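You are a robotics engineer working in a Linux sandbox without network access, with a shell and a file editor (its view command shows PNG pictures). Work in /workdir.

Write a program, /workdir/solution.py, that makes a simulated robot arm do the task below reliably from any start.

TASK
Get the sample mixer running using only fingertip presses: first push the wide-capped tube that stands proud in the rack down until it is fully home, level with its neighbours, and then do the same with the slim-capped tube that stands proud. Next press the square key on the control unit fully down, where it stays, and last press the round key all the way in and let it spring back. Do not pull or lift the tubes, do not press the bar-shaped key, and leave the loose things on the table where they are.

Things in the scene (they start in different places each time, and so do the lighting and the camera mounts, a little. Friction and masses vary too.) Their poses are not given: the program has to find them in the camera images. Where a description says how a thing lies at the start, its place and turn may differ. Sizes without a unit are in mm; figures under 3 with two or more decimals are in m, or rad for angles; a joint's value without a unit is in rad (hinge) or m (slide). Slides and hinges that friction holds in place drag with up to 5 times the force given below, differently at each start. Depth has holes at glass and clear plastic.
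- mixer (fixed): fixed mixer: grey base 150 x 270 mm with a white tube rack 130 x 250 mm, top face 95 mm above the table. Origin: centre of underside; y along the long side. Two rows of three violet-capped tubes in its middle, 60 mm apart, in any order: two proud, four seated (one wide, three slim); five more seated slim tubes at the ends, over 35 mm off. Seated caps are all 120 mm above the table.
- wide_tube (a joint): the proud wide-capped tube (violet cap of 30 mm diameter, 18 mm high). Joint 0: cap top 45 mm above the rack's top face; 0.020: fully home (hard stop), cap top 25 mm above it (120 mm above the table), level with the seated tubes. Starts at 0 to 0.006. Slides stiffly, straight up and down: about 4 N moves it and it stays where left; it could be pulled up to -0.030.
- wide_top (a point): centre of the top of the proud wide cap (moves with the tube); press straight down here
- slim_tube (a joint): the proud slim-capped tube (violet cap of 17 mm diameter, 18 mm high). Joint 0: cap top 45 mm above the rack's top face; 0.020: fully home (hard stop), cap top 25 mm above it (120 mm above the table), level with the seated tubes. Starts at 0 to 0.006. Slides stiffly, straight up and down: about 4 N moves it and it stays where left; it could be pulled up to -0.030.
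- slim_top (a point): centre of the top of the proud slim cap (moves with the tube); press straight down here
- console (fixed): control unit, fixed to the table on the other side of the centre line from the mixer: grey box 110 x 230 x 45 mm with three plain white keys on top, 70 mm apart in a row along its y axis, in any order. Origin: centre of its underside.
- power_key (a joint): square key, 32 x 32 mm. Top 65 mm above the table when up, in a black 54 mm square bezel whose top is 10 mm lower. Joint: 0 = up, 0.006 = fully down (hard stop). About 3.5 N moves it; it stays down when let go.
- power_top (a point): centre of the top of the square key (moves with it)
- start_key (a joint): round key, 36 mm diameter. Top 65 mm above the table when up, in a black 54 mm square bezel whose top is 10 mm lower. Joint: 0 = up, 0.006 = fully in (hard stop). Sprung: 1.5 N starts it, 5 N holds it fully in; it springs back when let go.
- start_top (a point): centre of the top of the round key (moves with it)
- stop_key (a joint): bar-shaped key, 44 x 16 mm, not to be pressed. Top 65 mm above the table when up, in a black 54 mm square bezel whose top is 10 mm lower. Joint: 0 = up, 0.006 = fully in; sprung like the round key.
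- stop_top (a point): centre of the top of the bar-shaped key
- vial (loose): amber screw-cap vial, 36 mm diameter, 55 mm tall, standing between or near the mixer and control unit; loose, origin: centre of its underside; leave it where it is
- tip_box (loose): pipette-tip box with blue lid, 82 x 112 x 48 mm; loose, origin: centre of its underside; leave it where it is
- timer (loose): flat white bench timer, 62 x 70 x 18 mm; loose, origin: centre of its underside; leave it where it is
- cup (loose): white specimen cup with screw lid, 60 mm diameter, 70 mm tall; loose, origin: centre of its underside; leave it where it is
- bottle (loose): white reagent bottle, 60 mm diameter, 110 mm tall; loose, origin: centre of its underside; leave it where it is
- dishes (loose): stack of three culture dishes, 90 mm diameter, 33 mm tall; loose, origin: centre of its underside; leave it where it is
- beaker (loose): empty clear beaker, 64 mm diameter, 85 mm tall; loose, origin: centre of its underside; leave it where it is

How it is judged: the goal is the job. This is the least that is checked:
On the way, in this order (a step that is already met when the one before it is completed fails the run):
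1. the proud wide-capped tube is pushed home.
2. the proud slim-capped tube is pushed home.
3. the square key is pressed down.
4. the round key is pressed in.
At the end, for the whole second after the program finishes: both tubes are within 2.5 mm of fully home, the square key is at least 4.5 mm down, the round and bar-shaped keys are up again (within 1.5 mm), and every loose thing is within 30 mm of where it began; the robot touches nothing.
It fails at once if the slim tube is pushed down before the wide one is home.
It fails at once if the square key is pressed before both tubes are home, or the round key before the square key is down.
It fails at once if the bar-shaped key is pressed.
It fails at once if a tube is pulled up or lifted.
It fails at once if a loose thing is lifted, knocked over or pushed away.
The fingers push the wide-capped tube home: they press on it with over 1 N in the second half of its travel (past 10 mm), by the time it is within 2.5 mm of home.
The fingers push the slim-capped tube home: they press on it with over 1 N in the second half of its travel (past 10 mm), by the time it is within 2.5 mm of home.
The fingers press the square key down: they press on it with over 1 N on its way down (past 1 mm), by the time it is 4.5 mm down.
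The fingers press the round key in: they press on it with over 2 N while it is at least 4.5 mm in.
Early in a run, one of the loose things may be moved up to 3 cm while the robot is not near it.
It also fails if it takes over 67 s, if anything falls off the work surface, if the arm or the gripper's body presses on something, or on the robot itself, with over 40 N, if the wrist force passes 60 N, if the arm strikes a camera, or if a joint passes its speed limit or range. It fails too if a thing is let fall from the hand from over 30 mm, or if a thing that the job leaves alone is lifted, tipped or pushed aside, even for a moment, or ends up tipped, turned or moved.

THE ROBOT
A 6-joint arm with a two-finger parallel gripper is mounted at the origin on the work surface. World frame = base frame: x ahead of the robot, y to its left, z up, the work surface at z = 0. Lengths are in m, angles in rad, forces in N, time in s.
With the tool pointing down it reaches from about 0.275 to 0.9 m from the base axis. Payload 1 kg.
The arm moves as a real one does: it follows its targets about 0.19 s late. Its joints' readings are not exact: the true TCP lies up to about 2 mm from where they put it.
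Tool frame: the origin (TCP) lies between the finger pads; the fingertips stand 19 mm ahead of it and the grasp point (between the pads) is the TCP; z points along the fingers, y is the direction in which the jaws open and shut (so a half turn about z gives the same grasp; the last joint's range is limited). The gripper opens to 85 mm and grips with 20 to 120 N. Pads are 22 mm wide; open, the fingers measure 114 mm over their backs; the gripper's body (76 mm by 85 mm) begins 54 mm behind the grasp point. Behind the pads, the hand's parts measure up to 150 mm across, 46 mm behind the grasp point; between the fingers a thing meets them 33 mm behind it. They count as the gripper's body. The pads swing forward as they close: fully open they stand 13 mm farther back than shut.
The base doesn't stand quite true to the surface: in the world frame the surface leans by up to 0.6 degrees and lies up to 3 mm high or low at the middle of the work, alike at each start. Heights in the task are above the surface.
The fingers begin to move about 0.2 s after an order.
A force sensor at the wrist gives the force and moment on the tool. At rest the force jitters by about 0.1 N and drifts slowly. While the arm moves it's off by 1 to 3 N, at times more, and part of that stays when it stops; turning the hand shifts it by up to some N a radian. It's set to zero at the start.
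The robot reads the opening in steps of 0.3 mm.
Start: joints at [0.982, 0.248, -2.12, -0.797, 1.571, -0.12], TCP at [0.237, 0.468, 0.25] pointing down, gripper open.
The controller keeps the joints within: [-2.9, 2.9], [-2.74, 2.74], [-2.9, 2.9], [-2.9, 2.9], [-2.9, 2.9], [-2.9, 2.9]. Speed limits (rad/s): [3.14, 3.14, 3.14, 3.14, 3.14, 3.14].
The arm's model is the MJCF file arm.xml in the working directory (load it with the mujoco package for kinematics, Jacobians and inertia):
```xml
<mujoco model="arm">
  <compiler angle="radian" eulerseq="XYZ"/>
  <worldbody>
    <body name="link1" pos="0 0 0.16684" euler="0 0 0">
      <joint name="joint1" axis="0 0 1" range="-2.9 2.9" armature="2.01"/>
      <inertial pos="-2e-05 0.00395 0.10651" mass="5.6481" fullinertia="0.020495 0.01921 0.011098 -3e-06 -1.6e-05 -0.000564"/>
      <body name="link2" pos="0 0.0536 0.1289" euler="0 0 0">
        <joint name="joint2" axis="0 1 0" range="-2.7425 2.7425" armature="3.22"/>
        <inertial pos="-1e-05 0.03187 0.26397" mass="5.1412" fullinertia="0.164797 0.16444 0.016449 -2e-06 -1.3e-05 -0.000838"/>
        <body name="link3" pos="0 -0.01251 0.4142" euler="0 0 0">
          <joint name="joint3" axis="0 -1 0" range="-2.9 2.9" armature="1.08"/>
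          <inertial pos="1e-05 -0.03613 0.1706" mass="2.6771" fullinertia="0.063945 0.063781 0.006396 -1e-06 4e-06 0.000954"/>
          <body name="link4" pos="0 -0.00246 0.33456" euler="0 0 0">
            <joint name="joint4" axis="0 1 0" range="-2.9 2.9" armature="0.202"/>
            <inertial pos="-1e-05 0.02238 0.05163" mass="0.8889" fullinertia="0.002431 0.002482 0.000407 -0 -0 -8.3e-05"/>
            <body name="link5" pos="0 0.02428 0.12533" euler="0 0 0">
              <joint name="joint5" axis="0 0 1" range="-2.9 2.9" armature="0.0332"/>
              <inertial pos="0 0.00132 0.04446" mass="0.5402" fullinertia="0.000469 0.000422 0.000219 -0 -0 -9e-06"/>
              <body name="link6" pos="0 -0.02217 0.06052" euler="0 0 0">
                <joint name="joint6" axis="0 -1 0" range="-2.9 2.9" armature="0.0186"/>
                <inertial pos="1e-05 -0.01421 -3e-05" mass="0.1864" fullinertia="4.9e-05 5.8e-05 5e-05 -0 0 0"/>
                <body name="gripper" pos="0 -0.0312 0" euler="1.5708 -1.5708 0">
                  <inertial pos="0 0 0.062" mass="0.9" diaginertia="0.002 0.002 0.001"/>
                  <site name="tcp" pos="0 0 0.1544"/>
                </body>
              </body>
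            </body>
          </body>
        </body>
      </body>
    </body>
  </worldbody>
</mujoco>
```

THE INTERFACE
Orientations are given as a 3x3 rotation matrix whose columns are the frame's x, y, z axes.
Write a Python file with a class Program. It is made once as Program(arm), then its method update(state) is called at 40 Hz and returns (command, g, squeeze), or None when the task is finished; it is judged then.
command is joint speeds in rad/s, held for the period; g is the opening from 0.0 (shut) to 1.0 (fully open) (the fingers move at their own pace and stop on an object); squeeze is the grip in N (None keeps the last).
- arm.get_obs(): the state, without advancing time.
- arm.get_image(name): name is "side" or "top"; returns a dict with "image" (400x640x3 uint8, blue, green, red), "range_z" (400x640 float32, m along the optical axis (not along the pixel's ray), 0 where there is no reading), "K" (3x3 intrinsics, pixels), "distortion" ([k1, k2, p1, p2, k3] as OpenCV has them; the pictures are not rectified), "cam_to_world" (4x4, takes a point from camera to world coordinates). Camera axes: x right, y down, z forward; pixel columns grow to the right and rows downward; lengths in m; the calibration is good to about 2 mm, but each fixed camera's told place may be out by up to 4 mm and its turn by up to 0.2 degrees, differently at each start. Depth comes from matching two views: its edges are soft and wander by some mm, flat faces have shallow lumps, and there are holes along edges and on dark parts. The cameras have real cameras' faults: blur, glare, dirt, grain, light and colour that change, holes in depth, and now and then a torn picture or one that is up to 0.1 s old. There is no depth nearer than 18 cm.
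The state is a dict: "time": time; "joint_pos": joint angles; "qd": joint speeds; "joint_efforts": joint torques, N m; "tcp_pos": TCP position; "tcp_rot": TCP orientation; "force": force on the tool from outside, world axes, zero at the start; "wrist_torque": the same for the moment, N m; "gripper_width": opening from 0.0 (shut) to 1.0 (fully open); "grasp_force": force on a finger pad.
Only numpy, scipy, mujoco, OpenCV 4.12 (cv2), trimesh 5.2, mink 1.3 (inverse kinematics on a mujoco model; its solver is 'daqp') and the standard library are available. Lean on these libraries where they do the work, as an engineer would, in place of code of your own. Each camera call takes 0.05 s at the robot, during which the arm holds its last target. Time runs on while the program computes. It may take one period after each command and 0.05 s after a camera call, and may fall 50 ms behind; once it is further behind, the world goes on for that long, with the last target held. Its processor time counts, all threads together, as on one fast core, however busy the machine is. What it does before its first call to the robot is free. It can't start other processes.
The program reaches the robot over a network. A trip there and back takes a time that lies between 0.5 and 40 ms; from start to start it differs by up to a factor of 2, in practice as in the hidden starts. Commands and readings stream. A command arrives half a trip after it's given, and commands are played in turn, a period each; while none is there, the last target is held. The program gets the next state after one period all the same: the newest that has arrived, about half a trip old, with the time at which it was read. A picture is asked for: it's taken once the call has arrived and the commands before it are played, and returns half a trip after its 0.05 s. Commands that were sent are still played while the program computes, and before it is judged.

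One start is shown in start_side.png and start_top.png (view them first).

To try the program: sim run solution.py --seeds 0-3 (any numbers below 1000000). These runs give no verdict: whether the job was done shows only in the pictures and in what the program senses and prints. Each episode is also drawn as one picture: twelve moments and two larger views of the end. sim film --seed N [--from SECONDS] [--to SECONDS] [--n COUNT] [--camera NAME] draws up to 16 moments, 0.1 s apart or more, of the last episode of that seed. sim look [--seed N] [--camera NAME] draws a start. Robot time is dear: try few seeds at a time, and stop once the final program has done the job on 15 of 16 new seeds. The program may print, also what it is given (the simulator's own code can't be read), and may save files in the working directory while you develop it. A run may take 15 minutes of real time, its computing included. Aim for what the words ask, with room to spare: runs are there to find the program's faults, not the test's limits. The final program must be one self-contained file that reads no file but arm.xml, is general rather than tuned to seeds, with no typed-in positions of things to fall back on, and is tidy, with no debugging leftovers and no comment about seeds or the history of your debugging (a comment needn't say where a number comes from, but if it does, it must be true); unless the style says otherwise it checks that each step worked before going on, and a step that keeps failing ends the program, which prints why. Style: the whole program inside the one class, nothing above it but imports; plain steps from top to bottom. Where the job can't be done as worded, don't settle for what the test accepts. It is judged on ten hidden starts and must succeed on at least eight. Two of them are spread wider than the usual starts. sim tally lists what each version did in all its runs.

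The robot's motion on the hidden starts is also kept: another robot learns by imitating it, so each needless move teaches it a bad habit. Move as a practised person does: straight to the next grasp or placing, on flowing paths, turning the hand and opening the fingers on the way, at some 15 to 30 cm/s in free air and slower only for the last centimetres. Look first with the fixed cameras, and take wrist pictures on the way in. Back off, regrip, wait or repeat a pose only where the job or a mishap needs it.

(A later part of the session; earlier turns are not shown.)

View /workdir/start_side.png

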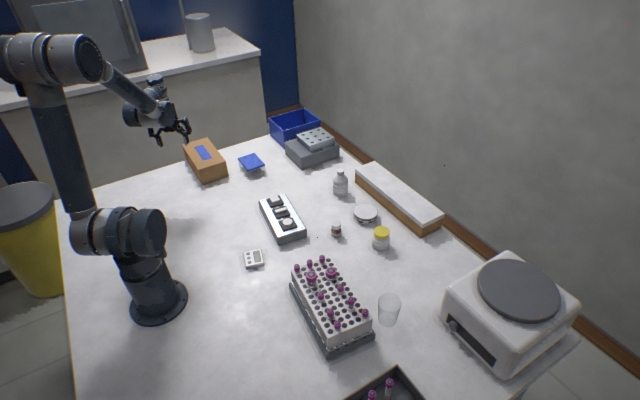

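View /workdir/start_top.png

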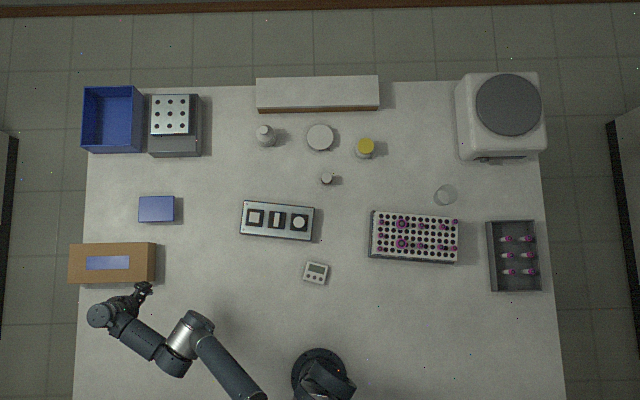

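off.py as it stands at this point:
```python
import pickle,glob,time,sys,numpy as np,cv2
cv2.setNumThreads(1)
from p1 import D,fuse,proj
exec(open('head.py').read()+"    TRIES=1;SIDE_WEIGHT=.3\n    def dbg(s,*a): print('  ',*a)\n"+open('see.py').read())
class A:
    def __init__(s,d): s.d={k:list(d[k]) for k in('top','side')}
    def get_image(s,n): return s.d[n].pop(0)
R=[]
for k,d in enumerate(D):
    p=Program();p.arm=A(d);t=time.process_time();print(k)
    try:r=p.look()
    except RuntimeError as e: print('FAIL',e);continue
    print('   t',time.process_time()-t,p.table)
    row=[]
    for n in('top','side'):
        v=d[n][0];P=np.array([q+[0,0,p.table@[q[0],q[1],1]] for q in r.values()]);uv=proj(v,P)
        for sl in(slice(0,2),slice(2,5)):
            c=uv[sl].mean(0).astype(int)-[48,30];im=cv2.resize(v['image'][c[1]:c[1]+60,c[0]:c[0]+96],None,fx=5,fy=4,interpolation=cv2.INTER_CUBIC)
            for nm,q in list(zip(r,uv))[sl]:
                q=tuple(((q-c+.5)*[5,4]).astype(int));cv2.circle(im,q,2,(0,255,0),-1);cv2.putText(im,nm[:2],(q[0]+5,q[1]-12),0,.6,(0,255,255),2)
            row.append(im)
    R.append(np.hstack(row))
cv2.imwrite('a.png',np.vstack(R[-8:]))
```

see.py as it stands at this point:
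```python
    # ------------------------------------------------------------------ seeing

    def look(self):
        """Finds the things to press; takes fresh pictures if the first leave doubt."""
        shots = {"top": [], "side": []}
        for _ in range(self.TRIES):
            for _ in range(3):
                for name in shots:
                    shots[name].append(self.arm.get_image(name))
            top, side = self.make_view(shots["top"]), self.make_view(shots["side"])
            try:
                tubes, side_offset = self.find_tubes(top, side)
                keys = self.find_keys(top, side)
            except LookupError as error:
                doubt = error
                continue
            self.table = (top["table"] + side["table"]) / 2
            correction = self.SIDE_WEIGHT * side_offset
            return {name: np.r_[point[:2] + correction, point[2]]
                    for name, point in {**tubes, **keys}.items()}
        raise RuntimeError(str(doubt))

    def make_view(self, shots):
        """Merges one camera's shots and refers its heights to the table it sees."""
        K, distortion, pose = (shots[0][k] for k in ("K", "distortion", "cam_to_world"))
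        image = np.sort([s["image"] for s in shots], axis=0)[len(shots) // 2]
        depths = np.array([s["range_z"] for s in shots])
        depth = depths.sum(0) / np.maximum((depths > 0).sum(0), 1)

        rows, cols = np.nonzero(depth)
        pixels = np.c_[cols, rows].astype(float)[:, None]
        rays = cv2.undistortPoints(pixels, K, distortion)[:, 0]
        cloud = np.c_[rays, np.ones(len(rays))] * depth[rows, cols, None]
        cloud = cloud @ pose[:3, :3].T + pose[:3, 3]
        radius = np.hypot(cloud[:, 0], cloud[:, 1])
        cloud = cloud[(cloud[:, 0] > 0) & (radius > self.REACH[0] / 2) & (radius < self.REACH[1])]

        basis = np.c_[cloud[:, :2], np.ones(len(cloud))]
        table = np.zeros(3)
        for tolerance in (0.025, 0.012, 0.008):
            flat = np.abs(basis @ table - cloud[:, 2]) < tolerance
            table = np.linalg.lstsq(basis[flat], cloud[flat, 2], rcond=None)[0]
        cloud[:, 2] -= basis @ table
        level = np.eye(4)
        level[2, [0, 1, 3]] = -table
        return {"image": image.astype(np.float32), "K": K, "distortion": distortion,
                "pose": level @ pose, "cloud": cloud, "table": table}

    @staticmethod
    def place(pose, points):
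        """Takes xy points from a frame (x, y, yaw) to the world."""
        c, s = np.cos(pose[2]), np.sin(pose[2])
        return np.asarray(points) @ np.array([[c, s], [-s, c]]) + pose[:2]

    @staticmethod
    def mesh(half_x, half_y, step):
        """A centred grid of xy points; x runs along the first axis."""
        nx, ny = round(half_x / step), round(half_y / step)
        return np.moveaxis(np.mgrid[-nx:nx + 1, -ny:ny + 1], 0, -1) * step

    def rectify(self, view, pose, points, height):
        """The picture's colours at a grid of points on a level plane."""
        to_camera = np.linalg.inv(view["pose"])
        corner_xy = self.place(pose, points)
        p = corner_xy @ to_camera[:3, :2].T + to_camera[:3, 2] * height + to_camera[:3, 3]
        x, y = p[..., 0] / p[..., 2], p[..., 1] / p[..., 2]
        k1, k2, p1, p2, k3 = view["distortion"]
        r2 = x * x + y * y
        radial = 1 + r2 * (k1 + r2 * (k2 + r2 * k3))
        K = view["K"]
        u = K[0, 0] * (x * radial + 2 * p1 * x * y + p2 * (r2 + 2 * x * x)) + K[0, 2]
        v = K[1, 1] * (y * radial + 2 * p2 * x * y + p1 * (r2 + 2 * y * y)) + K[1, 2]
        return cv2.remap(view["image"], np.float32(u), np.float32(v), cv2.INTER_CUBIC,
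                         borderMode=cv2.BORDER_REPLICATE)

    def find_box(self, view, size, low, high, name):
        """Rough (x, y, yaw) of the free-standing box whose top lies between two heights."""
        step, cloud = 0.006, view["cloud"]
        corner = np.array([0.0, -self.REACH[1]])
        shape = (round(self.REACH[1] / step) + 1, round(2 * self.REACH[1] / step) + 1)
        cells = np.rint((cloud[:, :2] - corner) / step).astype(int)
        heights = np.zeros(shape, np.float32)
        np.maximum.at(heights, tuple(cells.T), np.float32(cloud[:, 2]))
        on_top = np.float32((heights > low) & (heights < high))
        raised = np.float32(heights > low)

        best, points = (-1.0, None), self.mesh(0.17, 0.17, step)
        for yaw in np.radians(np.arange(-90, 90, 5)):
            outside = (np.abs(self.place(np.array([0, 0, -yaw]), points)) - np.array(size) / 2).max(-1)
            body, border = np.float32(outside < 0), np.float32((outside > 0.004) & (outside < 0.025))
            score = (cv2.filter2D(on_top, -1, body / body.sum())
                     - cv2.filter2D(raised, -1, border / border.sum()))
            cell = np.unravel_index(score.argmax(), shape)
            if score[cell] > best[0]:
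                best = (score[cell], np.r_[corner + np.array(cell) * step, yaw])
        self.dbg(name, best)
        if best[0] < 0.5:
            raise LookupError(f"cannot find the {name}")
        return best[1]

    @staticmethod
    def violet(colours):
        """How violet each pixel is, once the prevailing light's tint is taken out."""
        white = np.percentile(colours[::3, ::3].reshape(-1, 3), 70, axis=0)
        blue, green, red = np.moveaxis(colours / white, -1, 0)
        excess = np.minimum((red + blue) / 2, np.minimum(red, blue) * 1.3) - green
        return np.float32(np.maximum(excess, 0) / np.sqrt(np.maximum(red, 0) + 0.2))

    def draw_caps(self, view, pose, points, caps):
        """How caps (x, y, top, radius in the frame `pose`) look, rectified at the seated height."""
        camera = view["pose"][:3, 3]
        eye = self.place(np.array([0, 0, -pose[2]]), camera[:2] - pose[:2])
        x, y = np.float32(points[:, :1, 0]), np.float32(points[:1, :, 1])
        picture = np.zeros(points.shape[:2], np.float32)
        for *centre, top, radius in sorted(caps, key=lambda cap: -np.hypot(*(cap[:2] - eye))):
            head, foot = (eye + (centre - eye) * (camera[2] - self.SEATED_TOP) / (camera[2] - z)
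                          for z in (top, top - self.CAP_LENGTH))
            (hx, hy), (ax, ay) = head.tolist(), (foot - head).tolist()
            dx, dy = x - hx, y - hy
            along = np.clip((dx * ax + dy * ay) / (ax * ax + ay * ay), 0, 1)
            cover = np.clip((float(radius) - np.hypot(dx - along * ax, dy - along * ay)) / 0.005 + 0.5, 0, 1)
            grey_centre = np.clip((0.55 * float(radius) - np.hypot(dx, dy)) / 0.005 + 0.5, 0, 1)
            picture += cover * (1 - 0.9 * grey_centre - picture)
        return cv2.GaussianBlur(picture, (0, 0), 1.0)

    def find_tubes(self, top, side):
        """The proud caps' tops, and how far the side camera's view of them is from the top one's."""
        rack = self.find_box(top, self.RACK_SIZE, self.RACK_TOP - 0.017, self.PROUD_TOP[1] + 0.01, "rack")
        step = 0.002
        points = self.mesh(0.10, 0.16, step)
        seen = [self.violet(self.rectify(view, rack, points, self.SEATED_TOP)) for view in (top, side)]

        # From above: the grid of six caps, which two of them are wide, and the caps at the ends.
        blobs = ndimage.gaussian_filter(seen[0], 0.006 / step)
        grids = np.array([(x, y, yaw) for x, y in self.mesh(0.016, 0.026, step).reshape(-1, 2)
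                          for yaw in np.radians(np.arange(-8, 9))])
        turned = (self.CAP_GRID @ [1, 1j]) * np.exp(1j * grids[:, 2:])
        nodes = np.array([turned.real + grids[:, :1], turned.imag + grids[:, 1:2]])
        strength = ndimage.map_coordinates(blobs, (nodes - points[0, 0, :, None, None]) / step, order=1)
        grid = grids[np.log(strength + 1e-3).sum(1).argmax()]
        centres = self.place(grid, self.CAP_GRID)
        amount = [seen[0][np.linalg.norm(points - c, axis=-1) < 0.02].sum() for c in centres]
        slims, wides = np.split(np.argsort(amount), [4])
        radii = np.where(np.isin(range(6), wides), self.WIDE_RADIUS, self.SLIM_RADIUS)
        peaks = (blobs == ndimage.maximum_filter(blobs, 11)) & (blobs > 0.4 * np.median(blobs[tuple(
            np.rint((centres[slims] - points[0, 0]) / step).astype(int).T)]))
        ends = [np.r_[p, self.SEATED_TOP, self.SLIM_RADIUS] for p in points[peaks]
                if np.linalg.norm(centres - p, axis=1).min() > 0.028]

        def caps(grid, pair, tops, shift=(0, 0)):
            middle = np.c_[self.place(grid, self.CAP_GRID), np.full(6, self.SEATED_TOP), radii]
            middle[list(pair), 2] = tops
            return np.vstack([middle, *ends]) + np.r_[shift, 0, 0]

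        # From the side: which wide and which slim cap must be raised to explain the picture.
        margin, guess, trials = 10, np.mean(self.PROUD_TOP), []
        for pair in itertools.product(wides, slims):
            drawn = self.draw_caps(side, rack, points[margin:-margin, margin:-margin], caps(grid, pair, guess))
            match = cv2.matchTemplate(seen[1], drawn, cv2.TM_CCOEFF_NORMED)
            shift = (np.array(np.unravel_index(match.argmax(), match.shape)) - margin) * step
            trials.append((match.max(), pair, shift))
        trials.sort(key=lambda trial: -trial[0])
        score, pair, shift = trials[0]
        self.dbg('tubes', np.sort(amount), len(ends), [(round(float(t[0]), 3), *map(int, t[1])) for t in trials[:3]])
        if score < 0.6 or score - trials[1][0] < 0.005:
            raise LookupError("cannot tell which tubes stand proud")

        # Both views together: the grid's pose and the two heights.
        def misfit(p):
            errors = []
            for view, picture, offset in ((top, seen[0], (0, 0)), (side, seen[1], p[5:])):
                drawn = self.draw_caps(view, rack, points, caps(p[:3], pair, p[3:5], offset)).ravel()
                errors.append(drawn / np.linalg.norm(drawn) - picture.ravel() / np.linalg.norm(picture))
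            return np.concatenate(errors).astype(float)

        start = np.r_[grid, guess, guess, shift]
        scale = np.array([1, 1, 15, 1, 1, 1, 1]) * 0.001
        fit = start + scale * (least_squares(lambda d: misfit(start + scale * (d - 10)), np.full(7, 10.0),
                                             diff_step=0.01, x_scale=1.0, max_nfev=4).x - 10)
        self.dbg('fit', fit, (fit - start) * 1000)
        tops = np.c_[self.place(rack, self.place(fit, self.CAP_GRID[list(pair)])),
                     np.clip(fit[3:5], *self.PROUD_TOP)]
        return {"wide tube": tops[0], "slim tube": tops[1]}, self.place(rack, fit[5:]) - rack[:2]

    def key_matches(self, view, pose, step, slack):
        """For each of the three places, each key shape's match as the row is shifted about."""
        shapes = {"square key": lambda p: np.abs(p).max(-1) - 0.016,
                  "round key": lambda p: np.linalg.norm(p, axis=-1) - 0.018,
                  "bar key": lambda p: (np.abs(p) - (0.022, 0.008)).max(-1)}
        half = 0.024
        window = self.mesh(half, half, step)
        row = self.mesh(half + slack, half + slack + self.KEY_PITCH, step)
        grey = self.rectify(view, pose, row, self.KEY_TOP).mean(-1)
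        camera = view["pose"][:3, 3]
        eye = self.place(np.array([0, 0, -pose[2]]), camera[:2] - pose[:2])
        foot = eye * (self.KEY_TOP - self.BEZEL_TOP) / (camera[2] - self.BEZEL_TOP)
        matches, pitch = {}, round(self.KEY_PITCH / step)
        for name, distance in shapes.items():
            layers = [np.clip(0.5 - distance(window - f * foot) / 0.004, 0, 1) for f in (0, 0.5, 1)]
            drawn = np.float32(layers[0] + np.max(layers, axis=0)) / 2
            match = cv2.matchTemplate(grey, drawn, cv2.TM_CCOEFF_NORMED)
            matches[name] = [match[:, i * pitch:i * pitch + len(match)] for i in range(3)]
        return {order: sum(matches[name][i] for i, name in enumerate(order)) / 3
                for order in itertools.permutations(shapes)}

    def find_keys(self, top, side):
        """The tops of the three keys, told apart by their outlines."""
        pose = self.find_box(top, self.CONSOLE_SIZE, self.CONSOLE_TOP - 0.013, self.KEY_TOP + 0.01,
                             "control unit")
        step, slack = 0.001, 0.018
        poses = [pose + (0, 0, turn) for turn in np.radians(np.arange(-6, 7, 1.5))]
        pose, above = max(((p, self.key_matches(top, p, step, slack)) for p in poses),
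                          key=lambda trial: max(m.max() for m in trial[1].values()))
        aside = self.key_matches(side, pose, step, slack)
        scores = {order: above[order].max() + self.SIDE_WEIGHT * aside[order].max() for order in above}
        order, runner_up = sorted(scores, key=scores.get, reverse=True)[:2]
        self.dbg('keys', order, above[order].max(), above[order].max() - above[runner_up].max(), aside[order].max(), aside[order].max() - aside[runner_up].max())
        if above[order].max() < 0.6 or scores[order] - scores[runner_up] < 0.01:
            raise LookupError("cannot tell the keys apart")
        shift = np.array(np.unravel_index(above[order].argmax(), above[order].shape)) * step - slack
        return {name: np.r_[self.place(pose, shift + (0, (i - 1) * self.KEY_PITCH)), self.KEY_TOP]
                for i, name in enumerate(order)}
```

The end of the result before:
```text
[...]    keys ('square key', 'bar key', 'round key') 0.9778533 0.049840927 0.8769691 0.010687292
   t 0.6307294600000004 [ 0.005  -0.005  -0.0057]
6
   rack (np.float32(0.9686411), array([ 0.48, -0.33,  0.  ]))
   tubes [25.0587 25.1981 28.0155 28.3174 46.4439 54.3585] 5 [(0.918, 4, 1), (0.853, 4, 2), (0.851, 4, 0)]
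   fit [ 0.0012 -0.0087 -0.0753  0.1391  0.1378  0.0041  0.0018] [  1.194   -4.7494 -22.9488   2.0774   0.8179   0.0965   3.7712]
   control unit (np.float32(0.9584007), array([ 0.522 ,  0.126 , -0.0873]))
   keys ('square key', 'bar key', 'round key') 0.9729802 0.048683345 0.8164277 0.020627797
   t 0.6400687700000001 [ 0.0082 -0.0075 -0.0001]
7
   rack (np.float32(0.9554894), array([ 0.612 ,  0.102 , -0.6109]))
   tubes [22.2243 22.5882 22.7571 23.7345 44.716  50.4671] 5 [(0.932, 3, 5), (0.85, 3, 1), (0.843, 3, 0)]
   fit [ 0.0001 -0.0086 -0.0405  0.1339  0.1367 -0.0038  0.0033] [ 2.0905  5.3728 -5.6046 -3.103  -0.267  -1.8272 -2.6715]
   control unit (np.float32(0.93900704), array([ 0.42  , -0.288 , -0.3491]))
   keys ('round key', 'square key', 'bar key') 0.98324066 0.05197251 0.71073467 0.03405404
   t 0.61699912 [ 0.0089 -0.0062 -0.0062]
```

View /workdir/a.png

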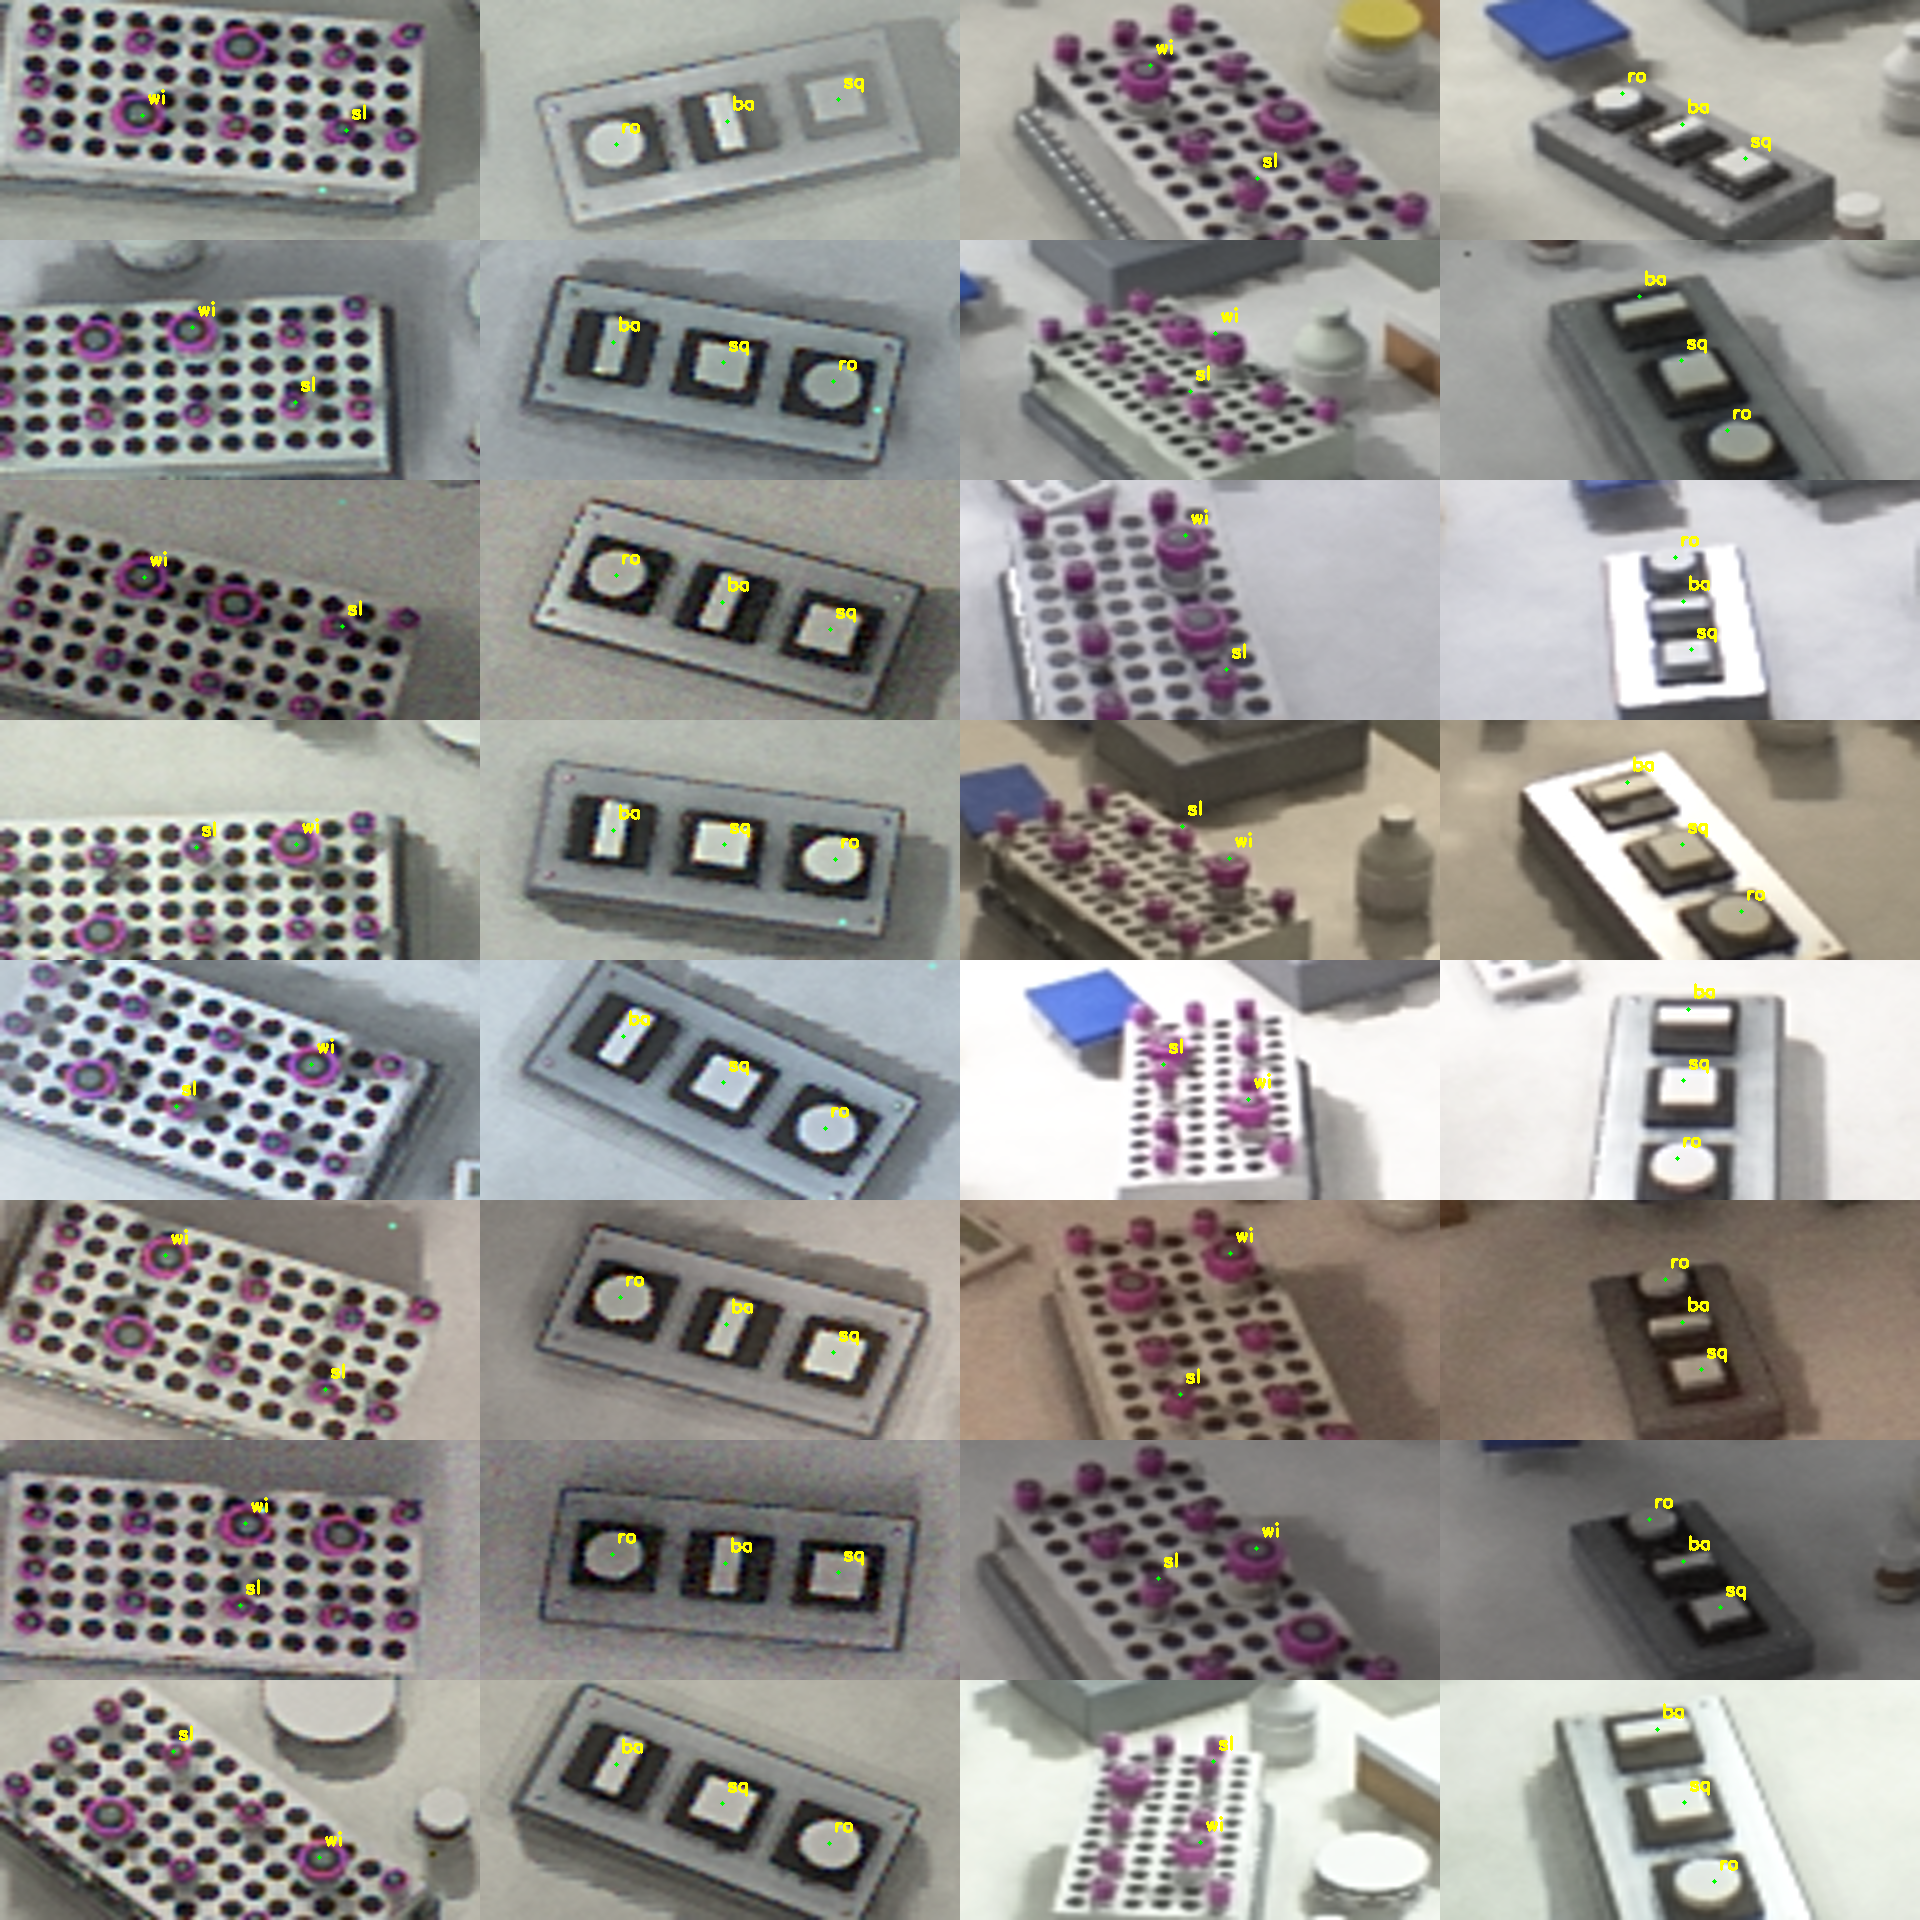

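```bash
cd /workdir; python - <<'E'
s=open('see.py').read()
a=s.index('    def rectify');b=s.index('    def find_box')
s=s[:a]+'''    def rectify(self, view, pose, points, height):
        """The picture's colours at a grid of points on a level plane."""
        origin, down, right = self.place(pose, points[[0, 1, 0], [0, 0, 1]])
        to_world = np.array([[*(right - origin), 0, 0], [*(down - origin), 0, 0], [*origin, height, 1]]).T
        to_camera = (np.linalg.inv(view["pose"]) @ to_world)[:3]
        maps = cv2.initUndistortRectifyMap(view["K"], view["distortion"], np.linalg.inv(to_camera),
                                           np.eye(3), points.shape[1::-1], cv2.CV_32FC1)
        return cv2.remap(view["image"], *maps, cv2.INTER_CUBIC, borderMode=cv2.BORDER_REPLICATE)

'''+s[b:]
a=s.index('        # From above');b=s.index('        def caps(')
s=s[:a]+'''        # From above: the grid of six caps, which two of them are wide, and the caps at the ends.
        blobs = ndimage.gaussian_filter(seen[0], 0.009 / step)
        grids = np.array([(x, y, yaw) for x, y in self.mesh(0.016, 0.026, step).reshape(-1, 2)
                          for yaw in np.radians(np.arange(-8, 9))])
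        turned = (self.CAP_GRID @ [1, 1j]) * np.exp(1j * grids[:, 2:])
        nodes = np.array([turned.real + grids[:, :1], turned.imag + grids[:, 1:2]])
        strength = ndimage.map_coordinates(blobs, (nodes - points[0, 0, :, None, None]) / step, order=1)
        best = np.log(strength + 1e-3).sum(1).argmax()
        grid, centres = grids[best], nodes[:, best].T
        rims = [seen[0][np.abs(np.linalg.norm(points - c, axis=-1) - self.WIDE_RADIUS) < 0.004].mean()
                for c in centres]
        slims, wides = np.split(np.argsort(rims), [4])
        radii = np.where(np.isin(range(6), wides), self.WIDE_RADIUS, self.SLIM_RADIUS)
        peaks = (blobs == ndimage.maximum_filter(blobs, 11)) & (blobs > 0.4 * np.median(strength[best]))
        ends = [np.r_[p, self.SEATED_TOP, self.SLIM_RADIUS] for p in points[peaks]
                if np.linalg.norm(centres - p, axis=1).min() > 0.028]

'''+s[b:]
s=s.replace('np.sort(amount)','np.sort(rims)')
a=s.index('        start = np.r_[grid');b=s.index("        self.dbg('fit'")
s=s[:a]+'''        start = np.r_[grid, guess, guess, shift]
        fit = least_squares(misfit, start, x_scale="jac", max_nfev=4).x
'''+s[b:]
a=s.index('    def draw_caps');b=s.index('    def find_tubes')
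s=s[:a]+'''    def eye(self, view, pose):
        """The camera's xy in a frame (x, y, yaw), and its height."""
        camera = view["pose"][:3, 3]
        return self.place(np.array([0, 0, -pose[2]]), camera[:2] - pose[:2]), camera[2]

    def draw_caps(self, view, pose, points, caps):
        """How caps (x, y, top, radius in the frame `pose`) look, rectified at the seated height."""
        eye, eye_height = self.eye(view, pose)
        soft = 0.005
        picture = np.zeros(points.shape[:2])
        for *centre, top, radius in sorted(caps, key=lambda cap: -np.hypot(*(cap[:2] - eye))):
            head, foot = (eye + (centre - eye) * (eye_height - self.SEATED_TOP) / (eye_height - z)
                          for z in (top, top - self.CAP_LENGTH))
            low, high = np.minimum(head, foot) - radius - soft, np.maximum(head, foot) + radius + soft
            patch = (slice(*np.searchsorted(points[:, 0, 0], (low[0], high[0]))),
                     slice(*np.searchsorted(points[0, :, 1], (low[1], high[1]))))
            offset, axis = points[patch] - head, foot - head
            along = np.clip(offset @ axis / (axis @ axis), 0, 1)[..., None]
            cover = np.clip((radius - np.linalg.norm(offset - along * axis, axis=-1)) / soft + 0.5, 0, 1)
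            grey_centre = np.clip((0.55 * radius - np.linalg.norm(offset, axis=-1)) / soft + 0.5, 0, 1)
            picture[patch] += cover * (1 - 0.9 * grey_centre - picture[patch])
        return cv2.GaussianBlur(picture, (0, 0), 1.0)

'''+s[b:]
s=s.replace("cv2.matchTemplate(seen[1], drawn,","cv2.matchTemplate(seen[1], np.float32(drawn),").replace(".astype(float)\n\n        start","\n\n        start")
s=s.replace('''        camera = view["pose"][:3, 3]
        eye = self.place(np.array([0, 0, -pose[2]]), camera[:2] - pose[:2])
        foot = eye * (self.KEY_TOP - self.BEZEL_TOP) / (camera[2] - self.BEZEL_TOP)''','''        eye, eye_height = self.eye(view, pose)
        foot = eye * (self.KEY_TOP - self.BEZEL_TOP) / (eye_height - self.BEZEL_TOP)''')
open('see.py','w').write(s)
E
OMP_NUM_THREADS=1 python off.py | grep -v -e rack -e control
cat > move.py <<'E'
    DT=0.025; TIP=0.019; TRIES=3; SIDE_WEIGHT=0.3
    def dbg(s,*a): print('  ',*a)
    def __init__(self, arm):
        cv2.setNumThreads(1)
        self.arm = arm
        self.model = mujoco.MjModel.from_xml_path("arm.xml")
        self.data = mujoco.MjData(self.model)
        self.steps = self.run(); self.log=[]

    def update(self, state):
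        self.state = state
        c=next(self.steps, None)
        if c is None:
            import pickle,time
            f='data/l_%d.npy'%time.time_ns();np.save(f,np.array(self.log));print(f)
        else: self.log.append(np.r_[state['time'],self.tip(),self.goal,state['force'],state['wrist_torque'],state['gripper_width'],state['joint_pos'],self.q,state['tcp_rot'][:,2]])
        return c
    def tip(self): return self.state['tcp_pos']+self.TIP*self.state['tcp_rot'][:,2]
    def fk(self,q):
        self.data.qpos[:]=q;mujoco.mj_kinematics(self.model,self.data);mujoco.mj_comPos(self.model,self.data)
        R=self.data.site_xmat[0].reshape(3,3)
        return self.data.site_xpos[0]+self.TIP*R[:,2],R.copy()
    def step(self,goal):
        self.goal=goal.copy();q=self.q.copy();J=np.zeros((6,6))
        for _ in range(2):
            p,R=self.fk(q);mujoco.mj_jac(self.model,self.data,J[:3],J[3:],p,self.model.site_bodyid[0])
            e=np.r_[goal-p,0.1*np.cross(R[:,2],[0,0,-1])[:2]]
            q[:5]+=np.linalg.solve(J[:5,:5],e)
        v=np.clip((q-self.q)/self.DT,-2,2);self.q+=v*self.DT
        return v,0.0,40.0
    def path(self,legs):
        pts=[self.goal];t=[0]
        for p,v in legs: t.append(t[-1]+np.linalg.norm(p-pts[-1])/v);pts.append(p)
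        T=np.arange(-.2,t[-1]+.2,self.DT);P=np.array([np.interp(T,t,c) for c in np.array(pts).T]).T
        for p in ndimage.gaussian_filter1d(P,3,axis=0,mode='nearest'): yield self.step(p)
    def run(self):
        tg=self.look();self.q=self.state['joint_pos'].copy();self.goal=self.fk(self.q)[0]
        for n in('wide tube','slim tube','square key','round key'):
            p=tg[n]+[0,0,self.table@[*tg[n][:2],1]];print(n,p,tg[n][2])
            h=max(self.goal[2]+.045,p[2]+.03) if n!='wide tube' else self.goal[2]
            yield from self.path([(np.r_[self.goal[:2],h+1e-4],.15),(np.r_[p[:2],h],.28),(p+[0,0,.012],.15)])
            for _ in range(20): yield self.step(self.goal)
            f0=self.state['force'][2]
            bottom=p[2]-(tg[n][2]-.12 if 'tube' in n else .006)
            while self.state['force'][2]-f0<26 and self.goal[2]>bottom-.015:
                yield self.step(self.goal-[0,0,self.DT*(.02 if self.goal[2]>bottom+.007 else .004)])
            for _ in range(20): yield self.step(self.goal)
        yield from self.path([(self.goal+[0,0,.06],.15)])

E
cat head.py move.py see.py > exp.py; sim run exp.py --seeds 0-1
```

```text
0
   tubes [0.0293 0.0297 0.0318 0.0545 0.1766 0.2726] 5 [(0.921, 2, 0), (0.858, 2, 1), (0.854, 2, 5)]
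   fit [-0.002  -0.0109  0.0583  0.1348  0.135  -0.0048 -0.0046] [  2.0461  -0.9207 -11.5258  -2.227   -1.9519  -0.8024   1.3837]
   keys ('square key', 'bar key', 'round key') 0.95700616 0.04773587 0.8166435 0.033794224
   t 0.5220083600000001 [ 0.0059 -0.0043 -0.0027]
1
   tubes [0.0288 0.034  0.0386 0.0476 0.1605 0.2165] 5 [(0.921, 4, 0), (0.838, 4, 2), (0.83, 4, 1)]
   fit [-0.0004 -0.0118  0.0065  0.1361  0.1339  0.0085 -0.0044] [  3.5722   0.1531 -28.365   -0.9455  -3.0719  -1.4606  -0.3821]
   keys ('round key', 'square key', 'bar key') 0.9716659 0.049999714 0.86898535 0.03979945
   t 0.5053548999999999 [ 0.0064 -0.0034 -0.0038]
2
   tubes [0.0176 0.0274 0.0277 0.0477 0.2255 0.2507] 5 [(0.943, 5, 3), (0.871, 5, 0), (0.869, 5, 1)]
   fit [-0.0012 -0.0052 -0.0295  0.139   0.1379 -0.0024 -0.0017] [ 0.812  -1.2442  5.4025  1.9996  0.8787 -0.4179  0.2941]
   keys ('square key', 'bar key', 'round key') 0.95678973 0.04975015 0.646439 -0.009602666
   t 0.51348758 [ 0.01   -0.0052  0.0005]
3
   tubes [0.0128 0.0146 0.0149 0.0388 0.1648 0.1956] 5 [(0.885, 3, 4), (0.765, 3, 1), (0.764, 3, 0)]
   fit [-0.0031 -0.0072 -0.0308  0.1366  0.1372 -0.0039 -0.0046] [ 0.9122  0.7993  4.1402 -0.3628  0.1804  0.0581 -0.5524]
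   keys ('round key', 'square key', 'bar key') 0.97342795 0.050134778 0.49541295 0.0025001466
   t 0.5184329799999998 [ 0.0069 -0.0083  0.0003]
4
   tubes [0.0245 0.0257 0.0274 0.0397 0.1758 0.182 ] 6 [(0.913, 3, 1), (0.84, 3, 4), (0.838, 3, 5)]
   fit [ 0.0012 -0.0115  0.0295  0.1349  0.134  -0.0006  0.004 ] [ 1.2421  2.5146 -5.4531 -2.1285 -2.9909 -0.612  -0.0185]
   keys ('round key', 'square key', 'bar key') 0.9827189 0.050514817 0.75064754 0.035006106
   t 0.5237911099999999 [ 0.0061 -0.0044  0.0015]
5
   tubes [0.0159 0.0166 0.0183 0.0195 0.0969 0.1492] 5 [(0.928, 5, 0), (0.86, 5, 1), (0.85, 5, 3)]
   fit [ 0.0008 -0.0109 -0.0299  0.1405  0.1363  0.0024  0.0048] [  2.8379  -0.9494 -29.936    3.5254  -0.7468  -1.5668   0.825 ]
   keys ('square key', 'bar key', 'round key') 0.9778533 0.049840927 0.8769691 0.010687292
   t 0.5196283799999999 [ 0.005  -0.005  -0.0057]
6
   tubes [0.0317 0.0352 0.0401 0.0558 0.1414 0.2094] 5 [(0.932, 4, 1), (0.866, 4, 0), (0.862, 4, 2)]
   fit [ 0.0013 -0.0089 -0.0762  0.1387  0.1374  0.0039  0.0022] [ 1.3426 -2.9118 -6.3749  1.6807  0.4427 -0.0998  2.1859]
   keys ('square key', 'bar key', 'round key') 0.9729802 0.048683345 0.8164277 0.020627797
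   t 0.5253207090000003 [ 0.0082 -0.0075 -0.0001]
7
   tubes [0.0168 0.0239 0.0239 0.0495 0.1994 0.2248] 5 [(0.93, 3, 5), (0.85, 3, 1), (0.842, 3, 4)]
   fit [ 0.0003 -0.0086 -0.0414  0.1342  0.1373 -0.0045  0.0024] [ 0.2631  1.4354 -6.4459 -2.8271  0.2772 -0.4582  0.3855]
   keys ('round key', 'square key', 'bar key') 0.98324066 0.05197251 0.71073467 0.03405404
   t 0.51502376 [ 0.0089 -0.0062 -0.0062]
seed 0: ran (34.53 s, 0.67 s of it while the program computed)
  peaks (forces smoothed over 0.04 s; joint_speed as a share of its limit): {'wrist_N': 37.51, 'joint_speed': 0.22}
  printed:
       rack (np.float32(0.9404337), array([ 0.594     , -0.294     , -0.17453293]))
       tubes [0.02925086 0.02970774 0.0317586  0.05446215 0.17661174 0.2725911 ] 5 [(0.921, 2, 0), (0.858, 2, 1), (0.854, 2, 5)]
       fit [-0.00195393 -0.01092072  0.05828737  0.13477301  0.13504815 -0.00480242
     -0.00461631] [  2.04607257  -0.92071952 -11.52579844  -2.22699478  -1.95185099
      -0.8024223    1.38368927]
       control unit (np.float32(0.945903), array([0.546     , 0.186     , 0.26179939]))
       keys ('square key', 'bar key', 'round key') 0.95700616 0.04773587 0.8166435 0.033794224
    wide tube [ 0.56568157 -0.2424546   0.13649749] 0.1347730052181379
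    slim tube [ 0.5517635  -0.36164474  0.1372087 ] 0.13504814901017512
    square key [0.55846508 0.11320299 0.06513567] 0.065
    round key [0.52578273 0.24933477 0.06435101] 0.065
    data/l_1799213618874482963.npy
seed 1: ran (31.94 s, 0.65 s of it while the program computed)
  peaks (forces smoothed over 0.04 s; joint_speed as a share of its limit): {'wrist_N': 37.73, 'joint_speed': 0.19}
  printed:
       rack (np.float32(0.979094), array([0.624, 0.144, 0.   ]))
       tubes [0.02883329 0.03397129 0.03864215 0.04759416 0.16052724 0.21650231] 5 [(0.921, 4, 0), (0.838, 4, 2), (0.83, 4, 1)]
       fit [-0.00042778 -0.01184691  0.00654158  0.1360545   0.13392805  0.00853936
     -0.00438214] [  3.57222103   0.15309178 -28.36500139  -0.94549938  -3.07194639
      -1.46063652  -0.38213545]
       control unit (np.float32(0.9288333), array([ 0.546     , -0.258     , -0.26179939]))
       keys ('round key', 'square key', 'bar key') 0.9716659 0.049999714 0.86898535 0.03979945
    wide tube [0.65613339 0.1310347  0.13601853] 0.13605450061982224
    slim tube [0.59652716 0.07064349 0.13378817] 0.134
    square key [ 0.55171841 -0.25912517  0.06561101] 0.065
    round key [ 0.53360107 -0.32673998  0.06572299] 0.065
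    data/l_1799213618046910922.npy
seed 0 drawn, picture: /workdir/pics/film_10_0.png
seed 1 drawn, picture: /workdir/pics/film_10_1.png
2 run
```

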